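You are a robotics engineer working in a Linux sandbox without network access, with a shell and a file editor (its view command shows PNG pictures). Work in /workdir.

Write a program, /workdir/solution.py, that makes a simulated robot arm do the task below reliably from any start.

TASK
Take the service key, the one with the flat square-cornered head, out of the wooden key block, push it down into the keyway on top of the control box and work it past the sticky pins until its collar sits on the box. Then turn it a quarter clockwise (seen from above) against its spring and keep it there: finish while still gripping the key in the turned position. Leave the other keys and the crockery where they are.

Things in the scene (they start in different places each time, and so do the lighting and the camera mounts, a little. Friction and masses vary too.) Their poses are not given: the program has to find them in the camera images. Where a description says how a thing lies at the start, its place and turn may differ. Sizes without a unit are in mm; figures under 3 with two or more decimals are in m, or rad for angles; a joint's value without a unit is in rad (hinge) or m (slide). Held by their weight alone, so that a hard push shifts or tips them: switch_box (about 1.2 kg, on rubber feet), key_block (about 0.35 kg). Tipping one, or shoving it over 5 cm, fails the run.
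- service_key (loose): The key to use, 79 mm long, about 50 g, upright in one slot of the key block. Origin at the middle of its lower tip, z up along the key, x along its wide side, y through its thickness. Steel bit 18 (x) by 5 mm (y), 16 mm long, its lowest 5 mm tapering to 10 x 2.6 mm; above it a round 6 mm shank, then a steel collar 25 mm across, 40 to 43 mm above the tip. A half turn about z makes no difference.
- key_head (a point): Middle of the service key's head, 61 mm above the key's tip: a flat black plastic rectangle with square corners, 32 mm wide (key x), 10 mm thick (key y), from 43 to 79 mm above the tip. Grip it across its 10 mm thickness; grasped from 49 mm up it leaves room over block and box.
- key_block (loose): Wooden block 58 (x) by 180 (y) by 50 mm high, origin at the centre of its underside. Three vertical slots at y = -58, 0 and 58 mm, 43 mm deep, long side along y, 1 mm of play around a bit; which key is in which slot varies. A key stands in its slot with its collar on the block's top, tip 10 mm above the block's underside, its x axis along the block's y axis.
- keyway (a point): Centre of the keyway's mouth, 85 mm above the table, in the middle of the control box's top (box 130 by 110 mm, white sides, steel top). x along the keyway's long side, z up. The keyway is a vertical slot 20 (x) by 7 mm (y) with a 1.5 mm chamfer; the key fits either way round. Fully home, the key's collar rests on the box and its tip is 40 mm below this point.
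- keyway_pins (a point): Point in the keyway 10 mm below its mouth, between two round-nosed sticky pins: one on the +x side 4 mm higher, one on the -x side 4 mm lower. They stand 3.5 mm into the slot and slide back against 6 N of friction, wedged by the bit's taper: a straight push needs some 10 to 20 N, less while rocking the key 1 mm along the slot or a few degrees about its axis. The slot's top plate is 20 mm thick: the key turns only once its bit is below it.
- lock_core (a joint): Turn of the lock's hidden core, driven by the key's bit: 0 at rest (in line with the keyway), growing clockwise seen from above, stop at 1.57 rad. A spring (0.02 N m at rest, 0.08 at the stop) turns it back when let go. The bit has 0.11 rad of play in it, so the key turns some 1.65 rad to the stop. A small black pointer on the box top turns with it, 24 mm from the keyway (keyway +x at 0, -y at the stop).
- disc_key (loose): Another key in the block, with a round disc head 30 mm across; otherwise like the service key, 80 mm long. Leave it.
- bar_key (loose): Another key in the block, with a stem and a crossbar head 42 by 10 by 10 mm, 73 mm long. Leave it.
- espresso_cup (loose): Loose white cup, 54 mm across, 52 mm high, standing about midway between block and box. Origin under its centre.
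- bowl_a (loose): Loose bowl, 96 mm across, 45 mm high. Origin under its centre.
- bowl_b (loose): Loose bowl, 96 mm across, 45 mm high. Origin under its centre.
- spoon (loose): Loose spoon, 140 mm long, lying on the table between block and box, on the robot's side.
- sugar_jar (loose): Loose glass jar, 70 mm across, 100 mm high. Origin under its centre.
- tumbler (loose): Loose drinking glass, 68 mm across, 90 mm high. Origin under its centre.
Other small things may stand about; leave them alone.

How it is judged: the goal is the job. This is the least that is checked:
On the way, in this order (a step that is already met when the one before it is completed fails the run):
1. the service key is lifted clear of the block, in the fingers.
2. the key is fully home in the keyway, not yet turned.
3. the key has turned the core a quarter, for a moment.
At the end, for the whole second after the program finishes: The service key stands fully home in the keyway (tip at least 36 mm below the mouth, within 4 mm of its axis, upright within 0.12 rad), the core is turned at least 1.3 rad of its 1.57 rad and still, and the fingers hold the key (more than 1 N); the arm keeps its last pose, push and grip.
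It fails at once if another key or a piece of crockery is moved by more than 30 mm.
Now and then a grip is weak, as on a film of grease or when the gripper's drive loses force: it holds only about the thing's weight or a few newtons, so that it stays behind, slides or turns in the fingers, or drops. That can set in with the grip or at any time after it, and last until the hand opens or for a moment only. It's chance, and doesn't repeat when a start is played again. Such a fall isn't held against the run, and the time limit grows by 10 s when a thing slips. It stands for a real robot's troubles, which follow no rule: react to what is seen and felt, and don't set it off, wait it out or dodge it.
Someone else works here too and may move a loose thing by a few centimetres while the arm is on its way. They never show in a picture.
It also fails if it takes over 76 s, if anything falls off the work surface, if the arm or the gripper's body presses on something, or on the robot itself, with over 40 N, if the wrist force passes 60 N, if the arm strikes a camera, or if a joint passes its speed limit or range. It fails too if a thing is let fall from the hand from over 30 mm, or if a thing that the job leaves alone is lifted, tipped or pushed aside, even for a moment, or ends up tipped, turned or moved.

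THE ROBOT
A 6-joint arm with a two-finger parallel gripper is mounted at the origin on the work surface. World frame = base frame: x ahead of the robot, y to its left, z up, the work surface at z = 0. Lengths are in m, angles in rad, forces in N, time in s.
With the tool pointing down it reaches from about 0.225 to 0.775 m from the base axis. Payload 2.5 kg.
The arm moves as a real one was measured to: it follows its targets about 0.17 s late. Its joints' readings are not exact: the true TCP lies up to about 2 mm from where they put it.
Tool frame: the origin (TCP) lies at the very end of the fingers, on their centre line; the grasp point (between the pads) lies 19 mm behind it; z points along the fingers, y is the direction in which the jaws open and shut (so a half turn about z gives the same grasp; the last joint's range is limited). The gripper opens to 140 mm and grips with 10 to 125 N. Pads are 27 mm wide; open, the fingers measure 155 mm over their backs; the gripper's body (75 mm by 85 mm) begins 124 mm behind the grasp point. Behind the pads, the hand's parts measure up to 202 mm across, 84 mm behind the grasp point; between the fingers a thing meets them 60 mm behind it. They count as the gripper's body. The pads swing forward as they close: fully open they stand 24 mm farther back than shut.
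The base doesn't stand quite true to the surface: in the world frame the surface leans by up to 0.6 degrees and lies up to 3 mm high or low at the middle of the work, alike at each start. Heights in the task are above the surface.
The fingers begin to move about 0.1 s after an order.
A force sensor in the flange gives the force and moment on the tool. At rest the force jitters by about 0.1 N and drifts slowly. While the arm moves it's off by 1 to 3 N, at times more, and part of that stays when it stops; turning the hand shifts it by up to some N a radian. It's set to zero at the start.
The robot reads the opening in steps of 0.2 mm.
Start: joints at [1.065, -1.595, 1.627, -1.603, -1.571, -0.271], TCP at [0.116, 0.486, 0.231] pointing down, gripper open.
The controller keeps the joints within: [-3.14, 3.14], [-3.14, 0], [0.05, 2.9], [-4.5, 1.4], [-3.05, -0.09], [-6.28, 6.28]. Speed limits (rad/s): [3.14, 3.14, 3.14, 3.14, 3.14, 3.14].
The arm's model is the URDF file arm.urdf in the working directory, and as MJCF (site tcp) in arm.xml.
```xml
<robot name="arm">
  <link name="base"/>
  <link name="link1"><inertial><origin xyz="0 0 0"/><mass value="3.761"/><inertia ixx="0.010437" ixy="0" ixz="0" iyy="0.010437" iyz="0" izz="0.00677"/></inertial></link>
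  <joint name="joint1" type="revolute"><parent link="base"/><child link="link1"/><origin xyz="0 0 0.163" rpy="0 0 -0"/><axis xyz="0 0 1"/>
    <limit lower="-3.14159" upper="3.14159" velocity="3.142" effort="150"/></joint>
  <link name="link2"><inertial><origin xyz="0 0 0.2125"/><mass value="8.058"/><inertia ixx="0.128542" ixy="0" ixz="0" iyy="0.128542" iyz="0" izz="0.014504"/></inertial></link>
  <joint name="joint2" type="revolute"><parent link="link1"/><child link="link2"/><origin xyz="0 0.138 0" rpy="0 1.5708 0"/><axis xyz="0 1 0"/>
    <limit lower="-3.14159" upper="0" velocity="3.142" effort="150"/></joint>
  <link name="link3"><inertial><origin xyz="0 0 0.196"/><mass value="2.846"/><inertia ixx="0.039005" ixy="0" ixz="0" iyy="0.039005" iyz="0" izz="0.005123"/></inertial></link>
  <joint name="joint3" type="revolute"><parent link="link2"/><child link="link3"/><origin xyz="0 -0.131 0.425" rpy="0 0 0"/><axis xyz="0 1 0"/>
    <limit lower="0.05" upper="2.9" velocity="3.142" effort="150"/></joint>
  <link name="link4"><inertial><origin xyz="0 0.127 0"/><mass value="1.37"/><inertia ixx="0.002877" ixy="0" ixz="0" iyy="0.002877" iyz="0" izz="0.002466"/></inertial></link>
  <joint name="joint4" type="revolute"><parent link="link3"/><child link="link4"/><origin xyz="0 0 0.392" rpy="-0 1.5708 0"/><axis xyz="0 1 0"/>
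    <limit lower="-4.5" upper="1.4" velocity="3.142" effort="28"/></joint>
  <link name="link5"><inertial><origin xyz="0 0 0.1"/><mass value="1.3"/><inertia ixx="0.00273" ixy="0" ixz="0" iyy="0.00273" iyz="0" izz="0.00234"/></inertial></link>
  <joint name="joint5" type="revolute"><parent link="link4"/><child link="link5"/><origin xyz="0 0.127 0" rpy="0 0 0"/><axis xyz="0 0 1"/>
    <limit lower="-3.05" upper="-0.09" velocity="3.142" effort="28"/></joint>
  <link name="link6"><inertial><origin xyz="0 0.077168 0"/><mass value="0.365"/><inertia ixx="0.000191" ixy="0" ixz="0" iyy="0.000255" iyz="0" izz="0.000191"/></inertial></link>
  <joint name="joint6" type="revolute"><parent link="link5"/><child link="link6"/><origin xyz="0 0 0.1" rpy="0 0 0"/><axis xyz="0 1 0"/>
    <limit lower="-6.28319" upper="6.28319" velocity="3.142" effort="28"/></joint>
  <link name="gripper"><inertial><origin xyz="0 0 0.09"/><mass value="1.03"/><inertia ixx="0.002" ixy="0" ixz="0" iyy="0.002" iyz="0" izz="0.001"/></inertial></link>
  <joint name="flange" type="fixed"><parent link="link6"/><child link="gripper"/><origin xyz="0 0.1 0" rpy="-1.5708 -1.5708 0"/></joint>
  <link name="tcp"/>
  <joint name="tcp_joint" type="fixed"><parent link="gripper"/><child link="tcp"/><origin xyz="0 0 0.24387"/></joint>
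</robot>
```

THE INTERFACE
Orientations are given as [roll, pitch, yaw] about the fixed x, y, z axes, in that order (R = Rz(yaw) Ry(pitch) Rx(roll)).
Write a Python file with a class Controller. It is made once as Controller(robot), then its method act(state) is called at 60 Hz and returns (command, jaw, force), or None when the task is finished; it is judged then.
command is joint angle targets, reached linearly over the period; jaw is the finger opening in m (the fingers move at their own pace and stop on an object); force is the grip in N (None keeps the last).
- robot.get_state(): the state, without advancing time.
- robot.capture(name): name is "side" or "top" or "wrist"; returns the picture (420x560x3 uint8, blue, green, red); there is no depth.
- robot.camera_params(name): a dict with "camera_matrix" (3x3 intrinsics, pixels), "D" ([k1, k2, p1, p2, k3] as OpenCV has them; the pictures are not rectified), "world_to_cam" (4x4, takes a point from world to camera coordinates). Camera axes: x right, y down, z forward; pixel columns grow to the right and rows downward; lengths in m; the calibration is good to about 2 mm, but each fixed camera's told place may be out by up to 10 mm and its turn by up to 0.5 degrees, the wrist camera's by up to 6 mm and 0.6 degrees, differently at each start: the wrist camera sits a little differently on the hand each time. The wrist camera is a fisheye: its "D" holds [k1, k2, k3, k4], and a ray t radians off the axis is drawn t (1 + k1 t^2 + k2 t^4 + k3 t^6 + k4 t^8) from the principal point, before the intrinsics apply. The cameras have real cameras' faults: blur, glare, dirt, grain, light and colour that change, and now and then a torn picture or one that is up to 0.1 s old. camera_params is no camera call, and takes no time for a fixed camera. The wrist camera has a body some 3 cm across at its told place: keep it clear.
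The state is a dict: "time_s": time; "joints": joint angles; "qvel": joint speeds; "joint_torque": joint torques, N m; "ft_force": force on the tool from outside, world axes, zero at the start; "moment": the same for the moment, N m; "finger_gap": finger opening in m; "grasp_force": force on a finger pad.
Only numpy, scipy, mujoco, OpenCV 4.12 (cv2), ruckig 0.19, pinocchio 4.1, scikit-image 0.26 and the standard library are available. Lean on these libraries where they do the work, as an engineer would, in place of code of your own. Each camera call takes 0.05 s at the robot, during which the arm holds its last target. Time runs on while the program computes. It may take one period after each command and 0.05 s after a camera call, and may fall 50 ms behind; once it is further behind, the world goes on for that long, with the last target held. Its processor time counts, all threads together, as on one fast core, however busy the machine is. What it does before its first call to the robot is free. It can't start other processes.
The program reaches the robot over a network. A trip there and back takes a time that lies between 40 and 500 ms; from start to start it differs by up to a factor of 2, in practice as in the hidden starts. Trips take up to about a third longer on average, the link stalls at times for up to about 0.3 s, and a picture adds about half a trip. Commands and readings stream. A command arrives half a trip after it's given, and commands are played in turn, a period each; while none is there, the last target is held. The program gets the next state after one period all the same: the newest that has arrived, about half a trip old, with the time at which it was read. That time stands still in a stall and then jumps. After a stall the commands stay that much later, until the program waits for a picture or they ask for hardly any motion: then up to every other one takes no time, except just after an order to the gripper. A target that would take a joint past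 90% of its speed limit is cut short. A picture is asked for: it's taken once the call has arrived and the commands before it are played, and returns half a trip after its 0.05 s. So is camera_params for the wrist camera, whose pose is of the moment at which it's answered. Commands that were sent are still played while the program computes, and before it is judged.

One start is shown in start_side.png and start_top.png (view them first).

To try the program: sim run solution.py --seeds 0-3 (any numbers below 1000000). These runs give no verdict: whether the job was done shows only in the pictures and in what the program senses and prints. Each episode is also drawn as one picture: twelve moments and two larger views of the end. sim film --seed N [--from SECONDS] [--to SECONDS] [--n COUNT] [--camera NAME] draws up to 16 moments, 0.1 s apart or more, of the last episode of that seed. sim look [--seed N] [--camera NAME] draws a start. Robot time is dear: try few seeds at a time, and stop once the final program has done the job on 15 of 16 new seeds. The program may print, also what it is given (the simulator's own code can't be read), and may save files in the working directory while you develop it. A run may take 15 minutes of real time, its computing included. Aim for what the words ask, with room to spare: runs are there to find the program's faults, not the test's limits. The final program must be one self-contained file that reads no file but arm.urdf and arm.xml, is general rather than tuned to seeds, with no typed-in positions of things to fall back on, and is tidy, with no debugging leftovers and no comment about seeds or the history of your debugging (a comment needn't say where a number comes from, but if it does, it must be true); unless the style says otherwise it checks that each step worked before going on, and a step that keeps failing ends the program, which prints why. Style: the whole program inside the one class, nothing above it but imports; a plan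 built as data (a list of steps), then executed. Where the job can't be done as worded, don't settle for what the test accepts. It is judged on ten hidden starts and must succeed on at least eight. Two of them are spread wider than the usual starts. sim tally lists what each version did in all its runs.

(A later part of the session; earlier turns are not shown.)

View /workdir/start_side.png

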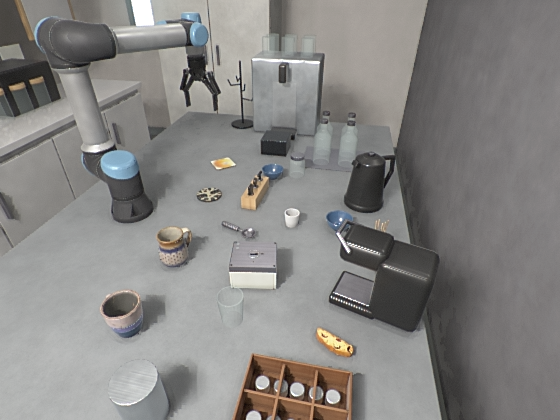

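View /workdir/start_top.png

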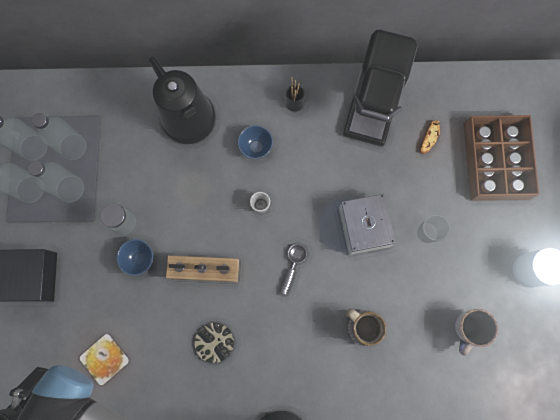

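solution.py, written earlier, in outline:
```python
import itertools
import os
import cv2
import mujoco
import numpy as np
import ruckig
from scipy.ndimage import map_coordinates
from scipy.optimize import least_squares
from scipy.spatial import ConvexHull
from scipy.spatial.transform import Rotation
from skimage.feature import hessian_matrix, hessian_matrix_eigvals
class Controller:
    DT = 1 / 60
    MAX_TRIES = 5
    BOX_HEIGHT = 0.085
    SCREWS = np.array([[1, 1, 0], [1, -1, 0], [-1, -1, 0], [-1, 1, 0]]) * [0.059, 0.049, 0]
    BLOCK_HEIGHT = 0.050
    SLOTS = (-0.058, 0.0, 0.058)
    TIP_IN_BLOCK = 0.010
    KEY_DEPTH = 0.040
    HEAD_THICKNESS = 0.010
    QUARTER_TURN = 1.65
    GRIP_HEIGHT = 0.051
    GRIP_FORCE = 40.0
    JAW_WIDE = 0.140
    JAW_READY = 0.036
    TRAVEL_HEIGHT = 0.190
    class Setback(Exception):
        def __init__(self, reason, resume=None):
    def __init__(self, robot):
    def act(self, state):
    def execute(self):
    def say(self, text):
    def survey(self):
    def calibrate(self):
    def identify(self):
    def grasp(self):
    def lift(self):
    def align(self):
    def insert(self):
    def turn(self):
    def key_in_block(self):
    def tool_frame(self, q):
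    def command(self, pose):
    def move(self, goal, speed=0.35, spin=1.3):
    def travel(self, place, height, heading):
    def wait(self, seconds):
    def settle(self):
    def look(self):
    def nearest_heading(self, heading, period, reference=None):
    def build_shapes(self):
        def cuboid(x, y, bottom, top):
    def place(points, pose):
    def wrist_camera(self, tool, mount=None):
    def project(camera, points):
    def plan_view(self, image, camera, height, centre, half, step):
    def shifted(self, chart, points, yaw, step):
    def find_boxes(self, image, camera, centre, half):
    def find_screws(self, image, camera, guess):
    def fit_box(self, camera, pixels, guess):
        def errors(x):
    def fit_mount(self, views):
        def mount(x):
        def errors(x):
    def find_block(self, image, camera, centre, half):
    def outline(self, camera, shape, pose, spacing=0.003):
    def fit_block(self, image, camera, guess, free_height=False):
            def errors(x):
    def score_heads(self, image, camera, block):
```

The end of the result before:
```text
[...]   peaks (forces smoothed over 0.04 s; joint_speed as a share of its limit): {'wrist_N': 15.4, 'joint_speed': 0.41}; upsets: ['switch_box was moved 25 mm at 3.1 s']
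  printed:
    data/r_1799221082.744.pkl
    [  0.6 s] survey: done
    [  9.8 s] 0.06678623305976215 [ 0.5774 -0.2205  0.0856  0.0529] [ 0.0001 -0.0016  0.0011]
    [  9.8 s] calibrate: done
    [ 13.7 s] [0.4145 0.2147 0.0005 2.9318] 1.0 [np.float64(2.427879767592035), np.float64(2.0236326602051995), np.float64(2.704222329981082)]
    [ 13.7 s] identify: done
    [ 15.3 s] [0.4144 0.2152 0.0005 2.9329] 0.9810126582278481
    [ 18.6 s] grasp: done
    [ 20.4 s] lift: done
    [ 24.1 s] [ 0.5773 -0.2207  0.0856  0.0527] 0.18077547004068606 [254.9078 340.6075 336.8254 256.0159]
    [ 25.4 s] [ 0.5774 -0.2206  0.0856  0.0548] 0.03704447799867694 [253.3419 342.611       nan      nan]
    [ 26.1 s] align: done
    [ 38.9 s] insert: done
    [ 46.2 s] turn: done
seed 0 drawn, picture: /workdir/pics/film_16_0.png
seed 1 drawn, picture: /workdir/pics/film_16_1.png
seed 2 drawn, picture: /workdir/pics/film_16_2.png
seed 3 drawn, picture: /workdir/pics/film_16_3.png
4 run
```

```bash
cd /workdir; cat > tr.py <<'E'
import pickle,sys,numpy as np,cv2
from solution import Controller
np.set_printoptions(precision=2,suppress=True,linewidth=170)
c=Controller(None);d=pickle.load(open(sys.argv[1],'rb'));t0,t1,k=map(float,sys.argv[2:5])
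for st,pose,q,jaw in d['log'][::int(k)]:
    if t0<=st['time_s']<=t1:
        T=c.tool_frame(st['joints']);R=T[:3,:3]
        print('%.2f'%st['time_s'],'cmd',pose[:3]*1e3,'%.3f'%pose[3],'d',(T[:3,3]-pose[:3])*1e3,'%.3f'%((np.arctan2(R[1,0],R[0,0])-pose[3]+np.pi)%(2*np.pi)-np.pi),'F',st['ft_force'],'M',st['moment'][:2],'%.3f'%st['moment'][2],'g %.1f %.1f'%(st['finger_gap']*1e3,st['grasp_force']))
E
cat > sh.py <<'E'
import pickle,sys,numpy as np,cv2
rows=[]
for f in sys.argv[2:]:
    d=pickle.load(open(f,'rb'));S=[s for s in d['shots'] if s['name']=='wrist'];r=[]
    for i in eval(sys.argv[1]):
        s=S[i];im=cv2.resize(s['img'][190:340,250:350],None,fx=3,fy=3,interpolation=cv2.INTER_CUBIC)
        im=(255*(im/255.)**.6).astype(np.uint8);cv2.putText(im,'%.1f'%s['t'],(3,15),0,.5,(0,255,0));r.append(im)
    rows.append(np.hstack(r))
cv2.imwrite('m.png',np.vstack(rows))
E
python3 tr.py data/r_1799221082.728.pkl 16 21 12;python3 tr.py data/r_1799221082.728.pkl 25.5 47 12; python3 sh.py '[6,7,8,9,10,11]' data/r_*.pkl
```

View /workdir/m.png

```text
16.00 cmd [472.64 232.51  62.5 ] 1.514 d [ 0.06 -0.01 20.38] -0.000 F [ 0.86 -0.27  0.71] M [ 0.02 -0.  ] -0.006 g 36.0 0.0
16.20 cmd [472.64 232.51  60.92] 1.514 d [ 0.05 -0.   10.06] 0.000 F [-0.33  1.13  0.5 ] M [ 0.02 -0.01] -0.004 g 36.0 0.0
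16.40 cmd [472.64 232.51  60.92] 1.514 d [-0.07 -0.01  1.59] 0.000 F [ 0.62  0.3  -0.15] M [ 0.01 -0.  ] -0.011 g 36.0 0.0
16.60 cmd [472.64 232.51  60.92] 1.514 d [-0.    0.01  0.15] 0.000 F [0.54 1.   0.24] M [ 0.02 -0.01] -0.006 g 36.0 0.0
17.11 cmd [472.64 232.51  60.92] 1.514 d [-0.   -0.01 -0.01] -0.000 F [0.17 0.82 0.86] M [ 0.02 -0.01] 0.002 g 36.0 0.0
17.31 cmd [472.64 232.51  60.92] 1.514 d [ 0.01 -0.02 -0.  ] -0.000 F [0.36 1.2  0.4 ] M [ 0.02 -0.01] -0.003 g 11.5 0.0
17.51 cmd [472.64 232.51  60.92] 1.514 d [0.14 0.02 0.17] -0.000 F [0.46 1.15 1.44] M [0.02 0.  ] 0.000 g 8.3 40.7
17.71 cmd [472.64 232.51  60.92] 1.514 d [0.11 0.02 0.14] 0.000 F [0.35 0.98 1.75] M [0.02 0.01] -0.000 g 8.3 40.7
17.91 cmd [472.64 232.51  60.92] 1.514 d [0.11 0.04 0.12] -0.000 F [0.66 1.07 2.04] M [0.02 0.01] 0.002 g 8.3 40.7
18.42 cmd [472.64 232.51  65.93] 1.514 d [ 0.1   0.04 -4.88] 0.000 F [0.11 1.09 1.91] M [0.02 0.01] 0.005 g 8.3 40.7
18.62 cmd [472.64 232.51  77.92] 1.514 d [ -0.08  -0.02 -16.3 ] 0.000 F [ 0.95  1.32 -0.84] M [ 0.01 -0.  ] -0.006 g 8.3 40.5
18.82 cmd [472.64 232.51  89.92] 1.514 d [ -0.07  -0.02 -20.61] -0.000 F [ 0.44  0.48 -0.9 ] M [ 0.   -0.01] -0.008 g 8.3 40.5
19.02 cmd [472.64 232.51 101.92] 1.514 d [ -0.01   0.02 -21.05] 0.000 F [ 0.34  0.63 -0.93] M [-0. -0.] -0.004 g 8.3 40.5
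19.22 cmd [472.64 232.51 110.8 ] 1.514 d [  0.01  -0.01 -17.97] -0.000 F [ 1.18  0.49 -0.69] M [ 0.01 -0.01] -0.015 g 8.3 40.5
19.42 cmd [472.64 232.51 110.92] 1.514 d [ 0.04  0.02 -6.31] 0.000 F [ 0.67  0.74 -0.74] M [ 0. -0.] 0.001 g 8.3 40.5
19.62 cmd [472.64 232.51 110.92] 1.514 d [ 0.04  0.01 -0.76] 0.000 F [ 0.37  0.86 -0.56] M [ 0.01 -0.01] -0.007 g 8.3 40.5
20.12 cmd [472.64 232.51 111.5 ] 1.514 d [-0.02 -0.   -0.62] -0.000 F [ 0.02  0.49 -0.89] M [ 0. -0.] 0.004 g 8.3 40.5
20.32 cmd [472.64 232.51 131.69] 1.514 d [ -0.05   0.02 -20.79] 0.000 F [ 0.16  0.6  -0.94] M [-0. -0.] -0.002 g 8.3 40.5
20.52 cmd [472.64 232.51 171.65] 1.514 d [ -0.23  -0.06 -55.99] 0.000 F [ 1.37  1.22 -1.07] M [ 0.02 -0.01] -0.015 g 8.3 40.5
20.73 cmd [472.64 232.51 189.66] 1.514 d [  0.08   0.03 -46.62] -0.000 F [ 0.71 -0.01 -0.97] M [ 0.01 -0.  ] -0.003 g 8.3 40.5
20.93 cmd [472.27 230.97 190.  ] 1.509 d [  0.83   1.63 -13.2 ] 0.005 F [0.78 0.42 0.65] M [ 0.02 -0.01] -0.001 g 8.3 40.5
25.55 cmd [ 426.94 -103.63  138.86] 0.312 d [ 0.31 -0.02  5.42] -0.000 F [-3.22 -0.65 -1.36] M [0.   0.01] -0.003 g 8.3 40.5
25.75 cmd [ 426.94 -103.63  138.86] 0.312 d [-0.03  0.04  0.88] -0.000 F [-2.73  0.16 -0.64] M [0.01 0.  ] -0.003 g 8.3 40.5
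25.95 cmd [ 426.94 -103.63  138.53] 0.312 d [-0.03  0.02  0.4 ] -0.000 F [-3.1   0.68  0.04] M [0.02 0.01] 0.009 g 8.3 40.5
26.15 cmd [ 426.94 -103.63  137.53] 0.312 d [-0.03  0.03  1.3 ] 0.000 F [-3.17  0.29 -0.56] M [0.01 0.01] 0.006 g 8.3 40.5
26.35 cmd [ 426.94 -103.63  136.53] 0.312 d [-0.02  0.03  1.69] 0.000 F [-2.72 -0.15 -0.43] M [0. 0.] 0.005 g 8.3 40.5
26.55 cmd [ 426.94 -103.63  135.53] 0.312 d [-0.03  0.03  1.7 ] 0.000 F [-3.4  -0.75 -0.63] M [0.01 0.01] -0.009 g 8.3 40.5
26.75 cmd [ 426.94 -103.63  134.53] 0.312 d [-0.01  0.01  1.73] -0.000 F [-3.67 -0.64 -0.41] M [0.01 0.  ] -0.010 g 8.3 40.5
26.95 cmd [ 426.94 -103.63  133.53] 0.312 d [-0.03  0.02  1.72] 0.000 F [-3.41 -0.13 -0.47] M [0.01 0.02] 0.001 g 8.3 40.5
27.15 cmd [ 426.94 -103.63  132.53] 0.312 d [-0.02  0.02  1.72] 0.000 F [-3.44 -1.   -0.61] M [0.   0.01] -0.012 g 8.3 40.5
27.35 cmd [ 426.94 -103.63  131.53] 0.312 d [-0.02  0.    1.74] 0.000 F [-3.64 -0.39 -0.05] M [0.01 0.02] 0.000 g 8.3 40.5
27.55 cmd [ 426.94 -103.63  130.53] 0.312 d [-0.04  0.03  1.7 ] 0.000 F [-3.6  -0.42 -0.65] M [0.01 0.02] -0.003 g 8.3 40.5
27.75 cmd [ 426.94 -103.63  129.53] 0.312 d [-0.02  0.01  1.73] 0.000 F [-3.72  0.21 -0.04] M [0.01 0.  ] -0.001 g 8.3 40.5
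27.95 cmd [ 426.94 -103.63  128.53] 0.312 d [-0.03  0.02  1.72] 0.000 F [-3.7   0.3  -0.78] M [0.01 0.01] 0.012 g 8.3 40.5
28.15 cmd [ 426.94 -103.63  127.53] 0.312 d [-0.02  0.01  1.74] 0.000 F [-2.72  0.48 -0.22] M [0.01 0.01] -0.000 g 8.3 40.5
28.35 cmd [ 426.94 -103.63  126.53] 0.312 d [-0.02  0.01  1.72] 0.000 F [-2.56 -0.25 -0.37] M [0.01 0.  ] -0.008 g 8.3 40.5
28.55 cmd [ 426.94 -103.63  125.53] 0.312 d [-0.06 -0.03  1.72] -0.000 F [-4.17 -1.04  0.29] M [-0.07  0.28] -0.010 g 8.3 40.5
28.75 cmd [ 426.94 -103.63  124.53] 0.312 d [-0.21 -0.17  1.77] -0.000 F [-5.78 -1.2   2.51] M [-0.3   1.02] -0.007 g 8.3 40.8
28.95 cmd [ 426.94 -103.63  123.53] 0.312 d [-0.22 -0.31  1.93] -0.000 F [-7.14 -0.73  4.64] M [-0.43  1.58] 0.003 g 8.3 41.1
29.15 cmd [ 426.94 -103.63  122.53] 0.312 d [-0.27 -0.31  1.85] -0.000 F [-5.99 -0.52  2.62] M [-0.53  1.34] 0.008 g 8.3 40.8
29.35 cmd [ 426.94 -103.63  121.53] 0.312 d [-0.34 -0.2   1.72] -0.000 F [-6.86 -1.4   1.55] M [-0.44  1.22] 0.000 g 8.3 40.7
29.55 cmd [ 426.94 -103.63  120.53] 0.312 d [-0.34 -0.18  1.69] -0.000 F [-6.21 -0.64  1.62] M [-0.42  1.16] -0.000 g 8.3 40.6
29.75 cmd [ 426.94 -103.63  119.53] 0.312 d [-0.36 -0.17  1.68] -0.000 F [-6.4  -1.31  1.7 ] M [-0.39  1.18] -0.005 g 8.3 40.7
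29.95 cmd [ 426.94 -103.63  118.53] 0.312 d [-0.23 -0.23  1.83] -0.000 F [-6.07 -0.75  3.7 ] M [-0.31  1.18] -0.010 g 8.3 40.9
30.15 cmd [ 426.94 -103.63  117.53] 0.312 d [ 0.06 -0.29  2.03] -0.000 F [-5.78 -0.79  6.12] M [-0.26  0.61] 0.001 g 8.3 41.1
30.35 cmd [ 426.94 -103.63  116.53] 0.312 d [ 0.34 -0.26  2.21] -0.000 F [-4.06  0.21  8.21] M [-0.03  0.23] 0.003 g 8.3 41.4
30.55 cmd [ 426.94 -103.63  115.53] 0.312 d [ 0.49 -0.33  2.39] 0.000 F [-3.16  0.77  8.1 ] M [-0.05  0.  ] 0.024 g 8.3 41.4
30.75 cmd [ 426.94 -103.63  114.53] 0.312 d [ 0.35 -0.23  2.18] -0.000 F [-3.08  0.44  3.95] M [-0.11 -0.28] 0.021 g 8.3 41.0
30.95 cmd [ 426.94 -103.63  113.53] 0.312 d [ 0.27 -0.07  1.99] 0.000 F [-2.2   0.17  1.97] M [ 0.07 -0.38] 0.001 g 8.3 40.7
31.15 cmd [ 426.94 -103.63  112.53] 0.312 d [ 0.26 -0.02  1.94] 0.000 F [-2.64  0.73  1.81] M [ 0.13 -0.42] -0.000 g 8.3 40.7
31.35 cmd [ 426.94 -103.63  111.53] 0.312 d [ 0.25 -0.    1.9 ] 0.000 F [-2.25 -0.07  1.13] M [ 0.16 -0.57] -0.007 g 8.3 40.6
31.55 cmd [ 426.94 -103.63  110.53] 0.312 d [0.28 0.08 1.86] 0.000 F [-1.74 -0.12  0.44] M [ 0.25 -0.79] -0.005 g 8.3 40.5
31.75 cmd [ 426.94 -103.63  109.53] 0.312 d [0.35 0.1  1.9 ] 0.000 F [-1.63  0.48 -0.02] M [ 0.33 -0.94] 0.007 g 8.3 40.5
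31.95 cmd [ 426.94 -103.63  108.53] 0.312 d [0.34 0.1  1.89] 0.000 F [-1.66  1.26  0.03] M [ 0.33 -0.95] 0.011 g 8.3 40.5
32.15 cmd [ 426.94 -103.63  107.53] 0.312 d [0.37 0.1  1.89] 0.000 F [-1.5   0.76  0.17] M [ 0.33 -0.96] 0.008 g 8.3 40.5
32.35 cmd [ 426.94 -103.63  106.53] 0.312 d [0.36 0.09 1.89] 0.000 F [-1.58  0.96  0.66] M [ 0.34 -0.98] 0.011 g 8.3 40.5
32.55 cmd [ 426.94 -103.63  105.53] 0.312 d [0.37 0.1  1.9 ] 0.000 F [-1.8   0.8   0.64] M [ 0.34 -0.99] 0.003 g 8.3 40.5
32.75 cmd [ 426.94 -103.63  104.53] 0.312 d [0.37 0.09 1.91] 0.000 F [-1.84  0.32  0.99] M [ 0.34 -1.  ] 0.004 g 8.3 40.5
32.95 cmd [ 426.94 -103.63  103.53] 0.312 d [0.31 0.13 1.85] 0.000 F [-1.78  0.84  0.56] M [ 0.3  -0.89] 0.005 g 8.3 40.5
33.15 cmd [ 426.94 -103.63  102.53] 0.312 d [0.15 0.1  1.76] 0.000 F [-2.89  0.19 -0.43] M [ 0.17 -0.47] 0.002 g 8.3 40.4
33.35 cmd [ 426.94 -103.63  101.53] 0.312 d [-0.01  0.05  1.71] 0.000 F [-3.86 -0.19 -0.37] M [ 0.02 -0.03] -0.005 g 8.3 40.5
33.55 cmd [ 426.94 -103.63  100.53] 0.312 d [-0.03  0.01  1.72] -0.000 F [-4.06  0.38 -0.23] M [0.01 0.  ] 0.002 g 8.3 40.5
33.75 cmd [ 426.94 -103.63   99.68] 0.312 d [-0.04  0.02  1.55] -0.000 F [-3.86 -0.08 -0.74] M [0.01 0.01] -0.004 g 8.3 40.5
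33.95 cmd [ 426.94 -103.63   99.28] 0.312 d [-0.04  0.02  0.95] -0.000 F [-3.83 -0.48 -0.39] M [0.01 0.01] 0.003 g 8.3 40.5
34.15 cmd [ 426.94 -103.63   98.88] 0.312 d [-0.03  0.02  0.7 ] 0.000 F [-3.31 -0.12 -0.72] M [0.   0.01] 0.001 g 8.3 40.5
34.35 cmd [ 426.94 -103.63   98.48] 0.312 d [-0.03  0.    0.68] 0.000 F [-3.07 -0.93 -0.25] M [0.01 0.  ] -0.002 g 8.3 40.5
34.55 cmd [ 426.94 -103.63   98.08] 0.312 d [-0.02  0.02  0.66] 0.000 F [-3.76 -0.29  0.06] M [ 0.01 -0.  ] -0.006 g 8.3 40.5
34.75 cmd [ 426.94 -103.63   97.68] 0.312 d [-0.02  0.01  0.67] 0.000 F [-3.73 -0.47 -0.15] M [0.   0.01] -0.011 g 8.3 40.5
34.95 cmd [ 426.94 -103.63   97.28] 0.312 d [-0.03  0.02  0.66] -0.000 F [-3.32 -0.87 -0.09] M [0.01 0.01] -0.004 g 8.3 40.5
35.15 cmd [ 426.94 -103.63   96.88] 0.312 d [-0.03  0.    0.67] -0.000 F [-3.23 -0.25  0.21] M [ 0.01 -0.  ] 0.003 g 8.3 40.5
35.35 cmd [ 426.94 -103.63   96.48] 0.312 d [-0.03  0.03  0.68] 0.000 F [-3.46 -0.27 -0.08] M [0.01 0.  ] -0.006 g 8.3 40.5
35.55 cmd [ 426.94 -103.63   96.08] 0.312 d [-0.04  0.01  0.67] -0.000 F [-4.2  -0.33 -0.02] M [0.01 0.  ] 0.003 g 8.3 40.5
35.75 cmd [ 426.94 -103.63   95.68] 0.312 d [-0.04  0.03  0.65] 0.000 F [-3.98 -0.18  0.19] M [0.01 0.  ] -0.009 g 8.3 40.5
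35.95 cmd [ 426.94 -103.63   95.28] 0.312 d [-0.03  0.02  0.66] 0.000 F [-4.16 -0.21  0.45] M [ 0.01 -0.01] 0.002 g 8.3 40.5
36.15 cmd [ 426.94 -103.63   94.88] 0.312 d [-0.05  0.03  0.64] 0.000 F [-4.15 -0.15 -0.16] M [0.01 0.  ] 0.006 g 8.3 40.5
36.35 cmd [ 426.94 -103.63   94.48] 0.312 d [-0.01  0.01  0.71] 0.000 F [-4.49  0.14  1.75] M [0.07 0.12] 0.006 g 8.3 40.6
36.55 cmd [ 426.94 -103.63   94.08] 0.312 d [ 0.14 -0.1   0.95] 0.000 F [-5.38  0.53  6.51] M [0.26 0.51] -0.003 g 8.3 41.2
36.75 cmd [ 426.94 -103.63   93.71] 0.312 d [ 0.32 -0.2   1.22] 0.000 F [-5.96  0.73 12.24] M [0.46 0.88] -0.006 g 8.3 41.8
36.95 cmd [ 426.94 -103.63   93.71] 0.312 d [ 0.5  -0.3   1.14] 0.000 F [-6.83  0.71 17.46] M [0.65 1.25] -0.013 g 8.3 42.3
37.15 cmd [ 426.94 -103.63   93.71] 0.312 d [ 0.62 -0.38  1.1 ] 0.000 F [-7.15  1.45 19.99] M [0.76 1.45] -0.007 g 8.3 42.6
37.35 cmd [ 426.94 -103.63   93.71] 0.312 d [ 0.62 -0.37  1.11] 0.000 F [-7.35  1.3  20.43] M [0.78 1.49] -0.018 g 8.3 42.6
37.55 cmd [ 426.94 -103.63   93.71] 0.312 d [ 0.63 -0.38  1.1 ] 0.000 F [-7.59  1.56 20.37] M [0.78 1.51] -0.015 g 8.3 42.6
37.75 cmd [ 426.94 -103.63   93.71] 0.312 d [ 0.64 -0.37  1.12] 0.000 F [-7.6   1.28 20.08] M [0.78 1.49] -0.019 g 8.3 42.6
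37.95 cmd [ 426.94 -103.63   93.71] 0.312 d [ 0.63 -0.4   1.13] 0.000 F [-7.5   1.56 20.4 ] M [0.78 1.5 ] -0.014 g 8.3 42.6
38.46 cmd [ 426.94 -103.63   94.71] 0.312 d [ 0.61 -0.38  0.08] 0.000 F [-7.44  1.61 20.64] M [0.78 1.5 ] -0.012 g 8.3 42.6
38.66 cmd [ 426.94 -103.63   94.71] 0.263 d [ 0.51 -0.31  0.27] 0.049 F [-4.45  0.16 10.1 ] M [0.21 0.39] -0.009 g 8.3 41.6
38.86 cmd [ 426.94 -103.63   94.71] 0.110 d [ 0.37 -0.25  0.36] 0.195 F [-3.07 -1.03  4.66] M [-0.18 -0.13] 0.006 g 8.3 41.0
39.06 cmd [ 426.94 -103.63   94.71] -0.050 d [ 0.26 -0.21  0.37] 0.268 F [-4.67  0.89  4.54] M [0.08 0.2 ] 0.032 g 8.3 41.1
39.26 cmd [ 426.94 -103.63   94.71] -0.210 d [ 0.25 -0.12  0.37] 0.279 F [-5.66  1.82  6.26] M [0.21 0.23] 0.052 g 8.3 41.1
39.46 cmd [ 426.94 -103.63   94.71] -0.370 d [ 0.24 -0.15  0.36] 0.281 F [-5.33  2.44  5.74] M [0.08 0.25] 0.048 g 8.3 41.1
39.66 cmd [ 426.94 -103.63   94.71] -0.530 d [ 0.25 -0.2   0.36] 0.281 F [-6.01  0.8   5.03] M [-0.05  0.29] 0.042 g 8.3 41.1
39.86 cmd [ 426.94 -103.63   94.71] -0.690 d [ 0.23 -0.26  0.38] 0.281 F [-7.81  0.29  6.75] M [-0.17  0.36] 0.012 g 8.3 41.1
40.06 cmd [ 426.94 -103.63   94.71] -0.850 d [ 0.21 -0.29  0.38] 0.281 F [-7.37  0.59  5.77] M [-0.28  0.44] 0.029 g 8.3 41.1
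40.26 cmd [ 426.94 -103.63   94.71] -1.010 d [ 0.17 -0.34  0.38] 0.281 F [-7.5   2.34  6.09] M [-0.35  0.56] 0.014 g 8.3 41.2
40.46 cmd [ 426.94 -103.63   94.71] -1.156 d [ 0.15 -0.37  0.39] 0.266 F [-7.46  1.29  6.51] M [-0.44  0.67] 0.017 g 8.3 41.2
40.66 cmd [ 426.94 -103.63   94.71] -1.188 d [ 0.11 -0.4   0.38] 0.139 F [-7.99  1.67  5.16] M [-0.49  0.81] 0.018 g 8.3 41.2
40.86 cmd [ 426.94 -103.63   94.71] -1.188 d [ 0.11 -0.47  0.42] 0.028 F [-8.02  3.33  6.96] M [-0.52  0.91] 0.013 g 8.3 41.2
41.06 cmd [ 426.94 -103.63   94.71] -1.188 d [ 0.08 -0.44  0.39] 0.003 F [-7.65  3.47  6.72] M [-0.53  0.93] 0.021 g 8.3 41.2
41.26 cmd [ 426.94 -103.63   94.71] -1.188 d [ 0.08 -0.44  0.38] 0.000 F [-7.78  2.8   7.06] M [-0.53  0.94] 0.016 g 8.3 41.2
41.46 cmd [ 426.94 -103.63   94.71] -1.188 d [ 0.08 -0.44  0.39] -0.000 F [-7.83  2.94  7.58] M [-0.53  0.93] 0.008 g 8.3 41.2
41.66 cmd [ 426.94 -103.63   94.71] -1.188 d [ 0.08 -0.44  0.39] -0.000 F [-8.03  3.39  6.84] M [-0.53  0.94] 0.013 g 8.3 41.2
41.86 cmd [ 426.94 -103.63   94.71] -1.188 d [ 0.09 -0.44  0.39] -0.000 F [-8.11  2.97  6.95] M [-0.53  0.93] 0.010 g 8.3 41.2
42.38 cmd [ 426.94 -103.63   94.71] -1.200 d [ 0.08 -0.42  0.39] 0.013 F [-8.12  2.75  7.2 ] M [-0.53  0.94] 0.010 g 8.3 41.2
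42.58 cmd [ 426.94 -103.63   94.71] -1.220 d [ 0.08 -0.44  0.39] 0.030 F [-7.79  3.1   7.22] M [-0.53  0.94] 0.015 g 8.3 41.2
42.77 cmd [ 426.94 -103.63   94.71] -1.240 d [ 0.08 -0.44  0.37] 0.034 F [-8.82  2.37  6.06] M [-0.53  0.96] -0.004 g 8.3 41.2
42.98 cmd [ 426.94 -103.63   94.71] -1.260 d [ 0.08 -0.46  0.39] 0.035 F [-8.21  3.37  6.9 ] M [-0.53  0.98] 0.005 g 8.3 41.2
43.17 cmd [ 426.94 -103.63   94.71] -1.280 d [ 0.06 -0.45  0.39] 0.035 F [-8.59  4.17  7.29] M [-0.54  1.  ] 0.006 g 8.3 41.2
43.38 cmd [ 426.94 -103.63   94.71] -1.300 d [ 0.06 -0.44  0.38] 0.035 F [-8.59  2.98  7.22] M [-0.54  1.02] -0.005 g 8.3 41.2
43.58 cmd [ 426.94 -103.63   94.71] -1.320 d [ 0.05 -0.45  0.38] 0.035 F [-7.91  3.21  6.61] M [-0.55  1.05] 0.020 g 8.3 41.2
43.77 cmd [ 426.94 -103.63   94.71] -1.340 d [ 0.06 -0.45  0.39] 0.035 F [-8.06  3.22  6.58] M [-0.54  1.06] 0.011 g 8.3 41.2
43.98 cmd [ 426.94 -103.63   94.71] -1.360 d [ 0.05 -0.47  0.4 ] 0.035 F [-8.38  2.94  7.61] M [-0.57  1.08] -0.003 g 8.3 41.2
44.17 cmd [ 426.94 -103.63   94.71] -1.380 d [ 0.05 -0.47  0.39] 0.035 F [-8.55  3.56  7.43] M [-0.56  1.11] 0.007 g 8.3 41.2
44.38 cmd [ 426.94 -103.63   94.71] -1.388 d [ 0.03 -0.48  0.38] 0.022 F [-8.86  4.    6.95] M [-0.55  1.13] -0.003 g 8.3 41.2
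44.58 cmd [ 426.94 -103.63   94.71] -1.388 d [ 0.03 -0.45  0.37] 0.005 F [-8.21  2.94  6.1 ] M [-0.55  1.15] 0.008 g 8.3 41.3
44.77 cmd [ 426.94 -103.63   94.71] -1.388 d [ 0.03 -0.47  0.4 ] 0.000 F [-8.34  3.17  5.68] M [-0.54  1.15] 0.007 g 8.3 41.3
44.98 cmd [ 426.94 -103.63   94.71] -1.388 d [ 0.03 -0.47  0.39] -0.000 F [-8.34  3.18  6.  ] M [-0.55  1.14] 0.007 g 8.3 41.3
45.17 cmd [ 426.94 -103.63   94.71] -1.388 d [ 0.04 -0.49  0.41] -0.000 F [-8.54  3.19  6.6 ] M [-0.54  1.15] 0.004 g 8.3 41.2
45.38 cmd [ 426.94 -103.63   94.71] -1.388 d [ 0.03 -0.46  0.37] -0.000 F [-8.27  3.11  6.2 ] M [-0.55  1.14] 0.011 g 8.3 41.3
```

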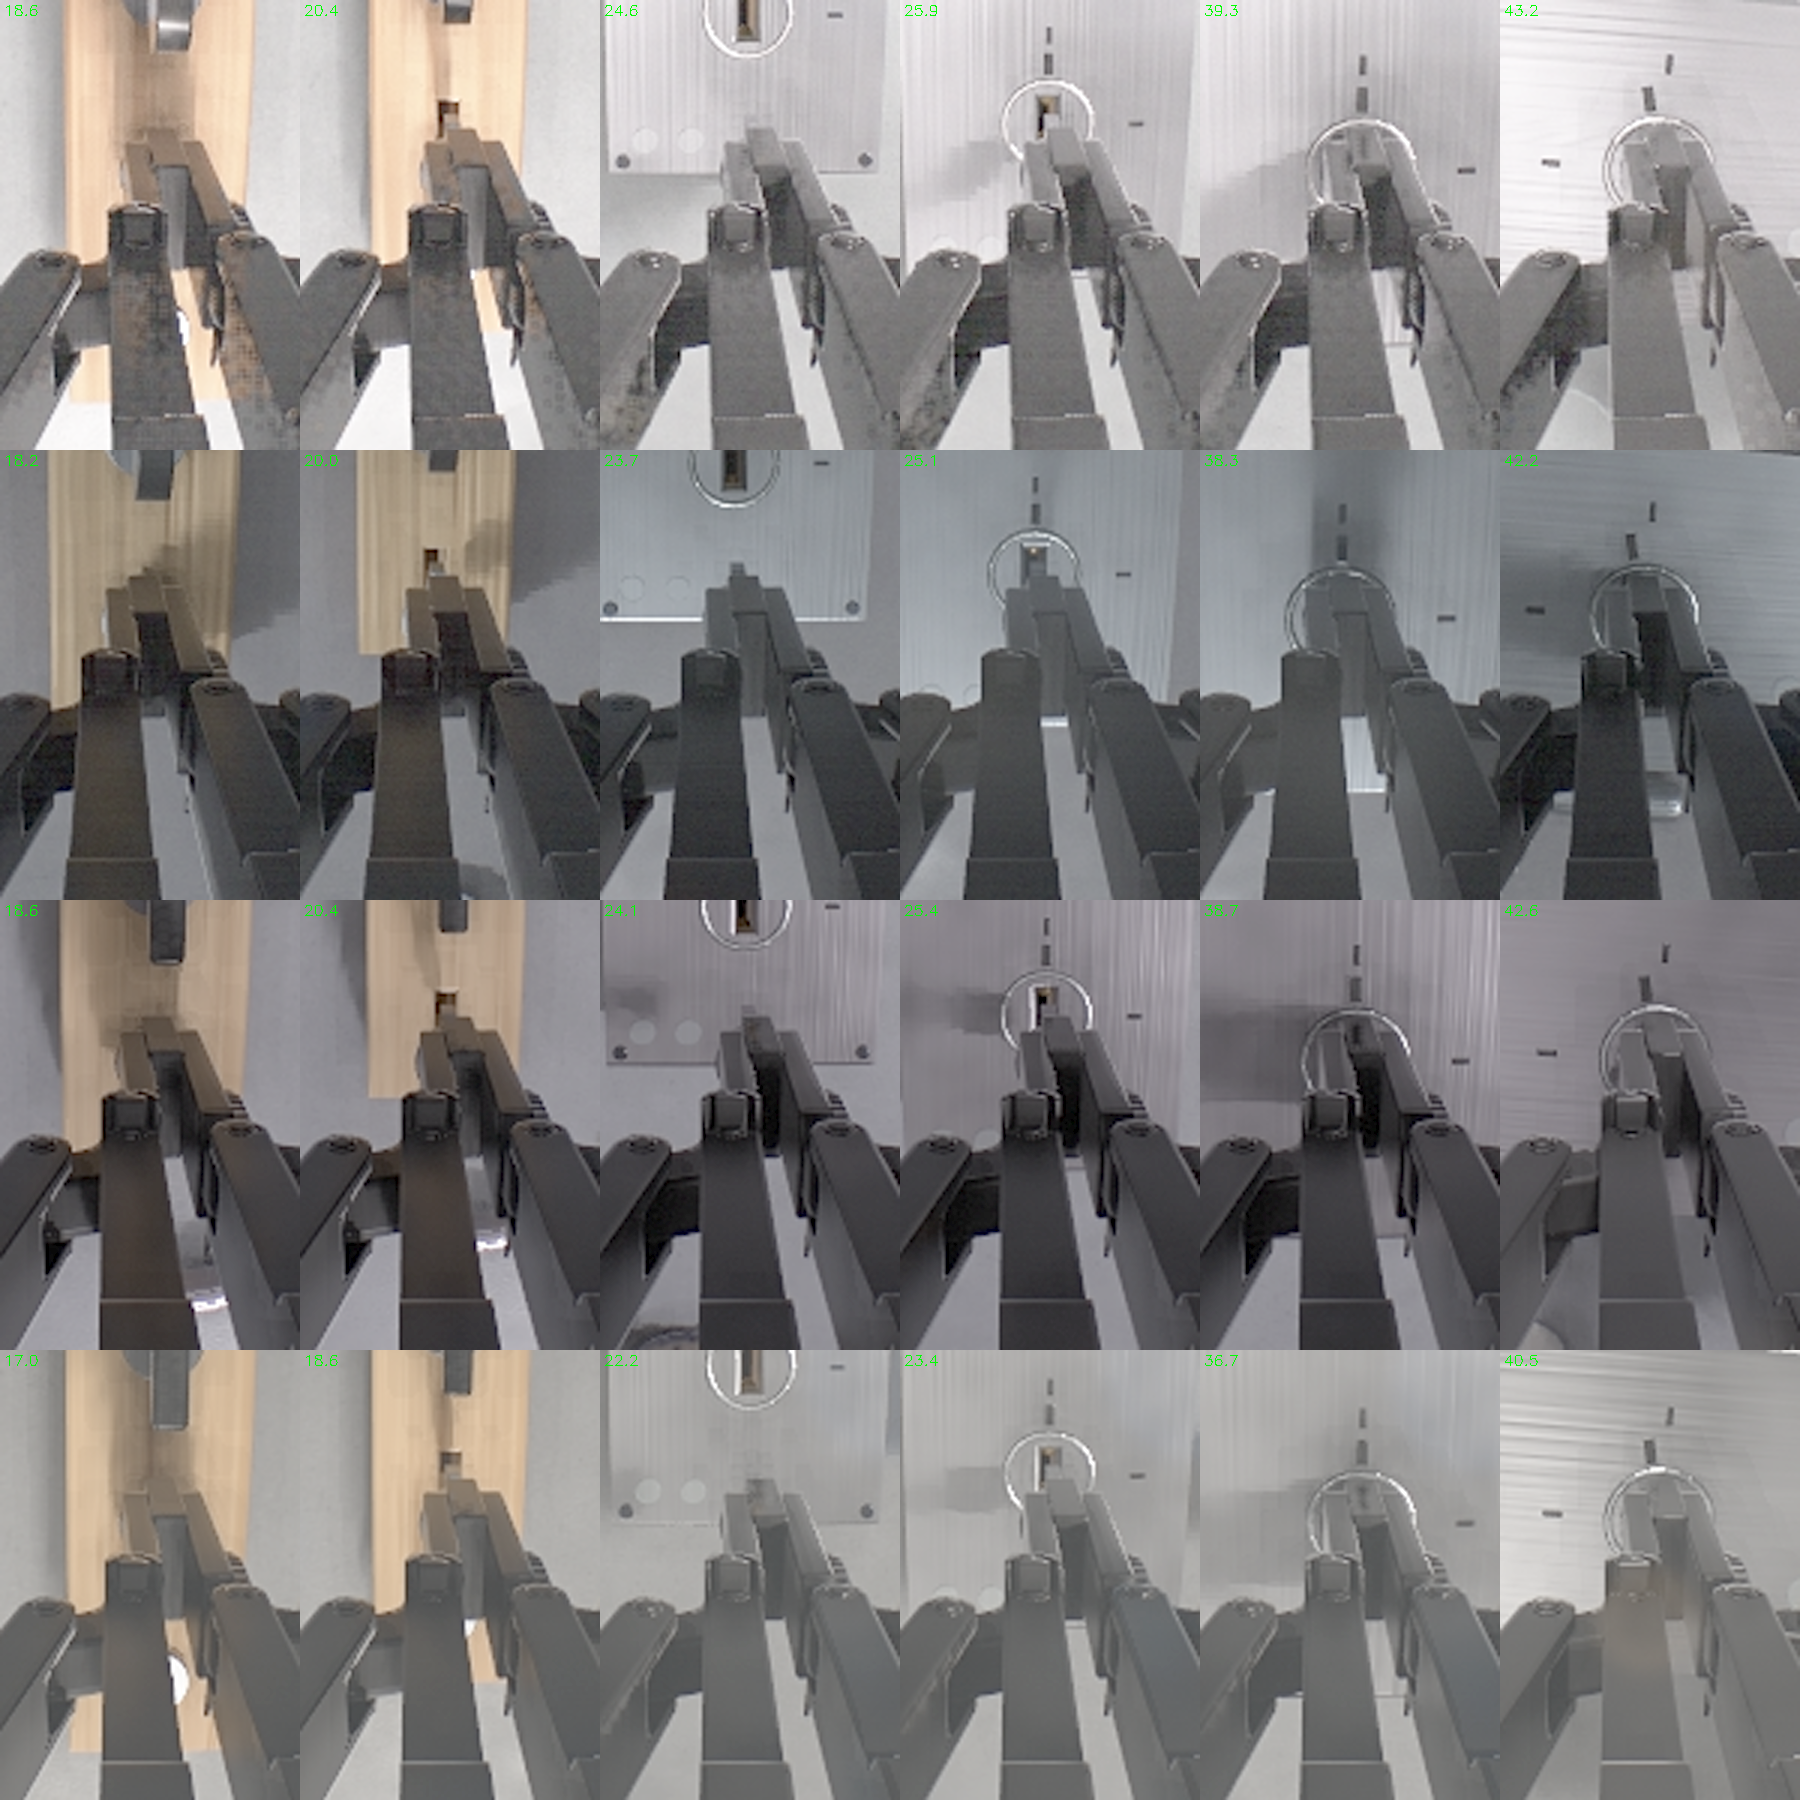

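```bash
cd /workdir; cat > a1.py <<'E'
import pickle,glob,numpy as np,cv2
from solution import Controller
from scipy.ndimage import map_coordinates,gaussian_filter1d
np.set_printoptions(precision=3,suppress=True,linewidth=190)
for f in sorted(glob.glob('data/r_*.pkl')):
    c=Controller(None);d=pickle.load(open(f,'rb'));S=[s for s in d['shots'] if s['name']=='wrist']
    t=np.array([l[0]['time_s'] for l in d['log']]);F=np.array([l[0]['ft_force'] for l in d['log']]);M=np.array([l[0]['moment'] for l in d['log']]);z=np.array([c.tool_frame(l[0]['joints'])[2,3] for l in d['log']]);zc=np.array([l[1][2] for l in d['log']])
    ta=[m[0] for m in d['msgs'] if m[1]=='align: done'][0];ti=[m[0] for m in d['msgs'] if m[1]=='insert: done'][0]
    k=np.where((t>ta)&(t<ti-.1))[0];f0=F[k[:30],2].mean();home=S[-1]['box'][2]+.011
    kc=k[np.argmax(F[k,2]-f0>2)];kh=k[(z[k]<home+.005)];k2=kh[np.argmax(F[kh,2]-f0>2)]
    print(f,'first contact',(z[kc]-home)*1e3,'pin peak',(F[k[z[k]>home+.005],2]-f0).max(),'home',(z[k2]-home)*1e3,'k',(F[k[-5],2]-f0-2)/(z[k2]-zc[k[-5]])/1e3)
    print('  Mz',M[(t>ti)][::20,2])
    for s in S[6:]:
        c.lens=s['lens'];c.mount=s['mount'];T=c.tool_frame(s['st']['joints']);cam=c.wrist_camera(T);g=np.log(cv2.cvtColor(s['img'],cv2.COLOR_BGR2GRAY)+10.)
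        sl=np.arange(-.012,.0301,.0005);P=np.array([[[-.016,y,-.028+v] for y in(0,.0015,.003)] for v in sl])@T[:3,:3].T+T[:3,3]
        p=map_coordinates(g.T,c.project(cam,P).transpose(2,0,1),order=1).mean(1);e=p[:-8]-p[8:];out='slide %.1f (%.2f)'%(sl[4+e.argmax()]*1e3,e.max())
        if s['t']>ta-2:
            A=np.arange(-.4,2,.01);P=np.array([[[r*np.cos(a),-r*np.sin(a),0.001] for r in(.022,.024,.026)] for a in A])
            p=map_coordinates(g.T,c.project(cam,c.place(P,s['box'])).transpose(2,0,1),order=1).mean(1);e=gaussian_filter1d(np.minimum(p[:-28],p[28:])-p[14:-14],3)
            out+=' pointer %.2f (%.2f) key %.2f'%(A[14+e.argmax()],e.max(),s['box'][3]-np.arctan2(T[1,0],T[0,0]))
        print('  %.1f'%s['t'],out)
E
python3 a1.py; python3 sh.py '[9,10,11,12]' data/r_*.pkl
```

View /workdir/pics/film_16_2.png

```text
data/r_1799221082.641.pkl first contact 30.190779554744445 pin peak 10.094052262702155 home -0.8801122138524797 k 8.717842685249915
  Mz [-0.072 -0.072 -0.03  -0.04  -0.032 -0.023 -0.019 -0.02  -0.018 -0.018 -0.012 -0.007 -0.009 -0.001 -0.011 -0.007 -0.009 -0.006  0.002  0.001 -0.004]
  18.6 slide -0.5 (0.42)
  20.4 slide 1.0 (0.50)
  24.6 slide -0.5 (0.98)
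  25.9 slide -0.5 (1.06) pointer -0.01 (0.69) key 0.00
  39.3 slide -0.5 (1.02) pointer 0.01 (0.56) key 0.00
  43.2 slide -0.5 (0.61) pointer 1.35 (0.72) key 1.50
  46.9 slide -0.5 (0.82) pointer 1.55 (0.73) key 1.70
data/r_1799221082.728.pkl first contact 30.6161135557258 pin peak 9.381792274538107 home -0.6754916858255633 k 12.740235387810197
  Mz [-0.011  0.009  0.045  0.049  0.047  0.034  0.006  0.013  0.016  0.006  0.015  0.013  0.004 -0.     0.011  0.017  0.001  0.002  0.008  0.005  0.009]
  18.2 slide -1.5 (0.82)
  20.0 slide -1.5 (0.88)
  23.7 slide -1.5 (0.65)
  25.1 slide -2.0 (1.04) pointer 0.00 (0.56) key -0.00
  38.3 slide -1.5 (0.86) pointer 0.01 (0.39) key -0.00
  42.2 slide -1.5 (0.70) pointer 1.35 (0.55) key 1.50
  45.8 slide -1.5 (0.88) pointer 1.54 (0.51) key 1.70
data/r_1799221082.744.pkl first contact 30.7375752064538 pin peak 9.508898903508005 home -0.9163610632667712 k 8.457580205686757
  Mz [-0.017 -0.     0.037  0.043  0.049  0.07   0.074  0.077  0.086  0.077  0.081  0.085  0.082  0.082  0.081  0.085  0.087  0.088  0.083  0.087  0.085]
  18.6 slide 2.0 (0.67)
  20.4 slide 2.0 (0.61)
  24.1 slide 0.0 (1.26)
  25.4 slide 0.0 (1.06) pointer 0.00 (0.58) key -0.00
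  38.7 slide 0.0 (0.95) pointer -0.02 (0.49) key 0.00
  42.6 slide 0.0 (0.86) pointer 1.36 (0.66) key 1.50
  46.2 slide 0.0 (0.29) pointer 1.55 (0.70) key 1.70
data/r_1799221082.749.pkl first contact 31.10820267069789 pin peak 8.7245484488361 home -0.7267406433242307 k 6.804428433260722
  Mz [-0.011 -0.008  0.037  0.027  0.059  0.072  0.084  0.094  0.1    0.099  0.104  0.102  0.1    0.098  0.098  0.1    0.094  0.109  0.109  0.113  0.113]
  17.0 slide 2.0 (0.62)
  18.6 slide 2.0 (0.94)
  22.2 slide 0.0 (1.03) pointer 0.01 (0.47) key 0.00
  23.4 slide 0.0 (1.00) pointer -0.02 (0.41) key -0.00
  36.7 slide 0.0 (0.90) pointer -0.01 (0.36) key -0.00
  40.5 slide 0.0 (0.43) pointer 1.35 (0.60) key 1.50
  44.1 slide 0.0 (0.54) pointer 1.55 (0.62) key 1.70
```

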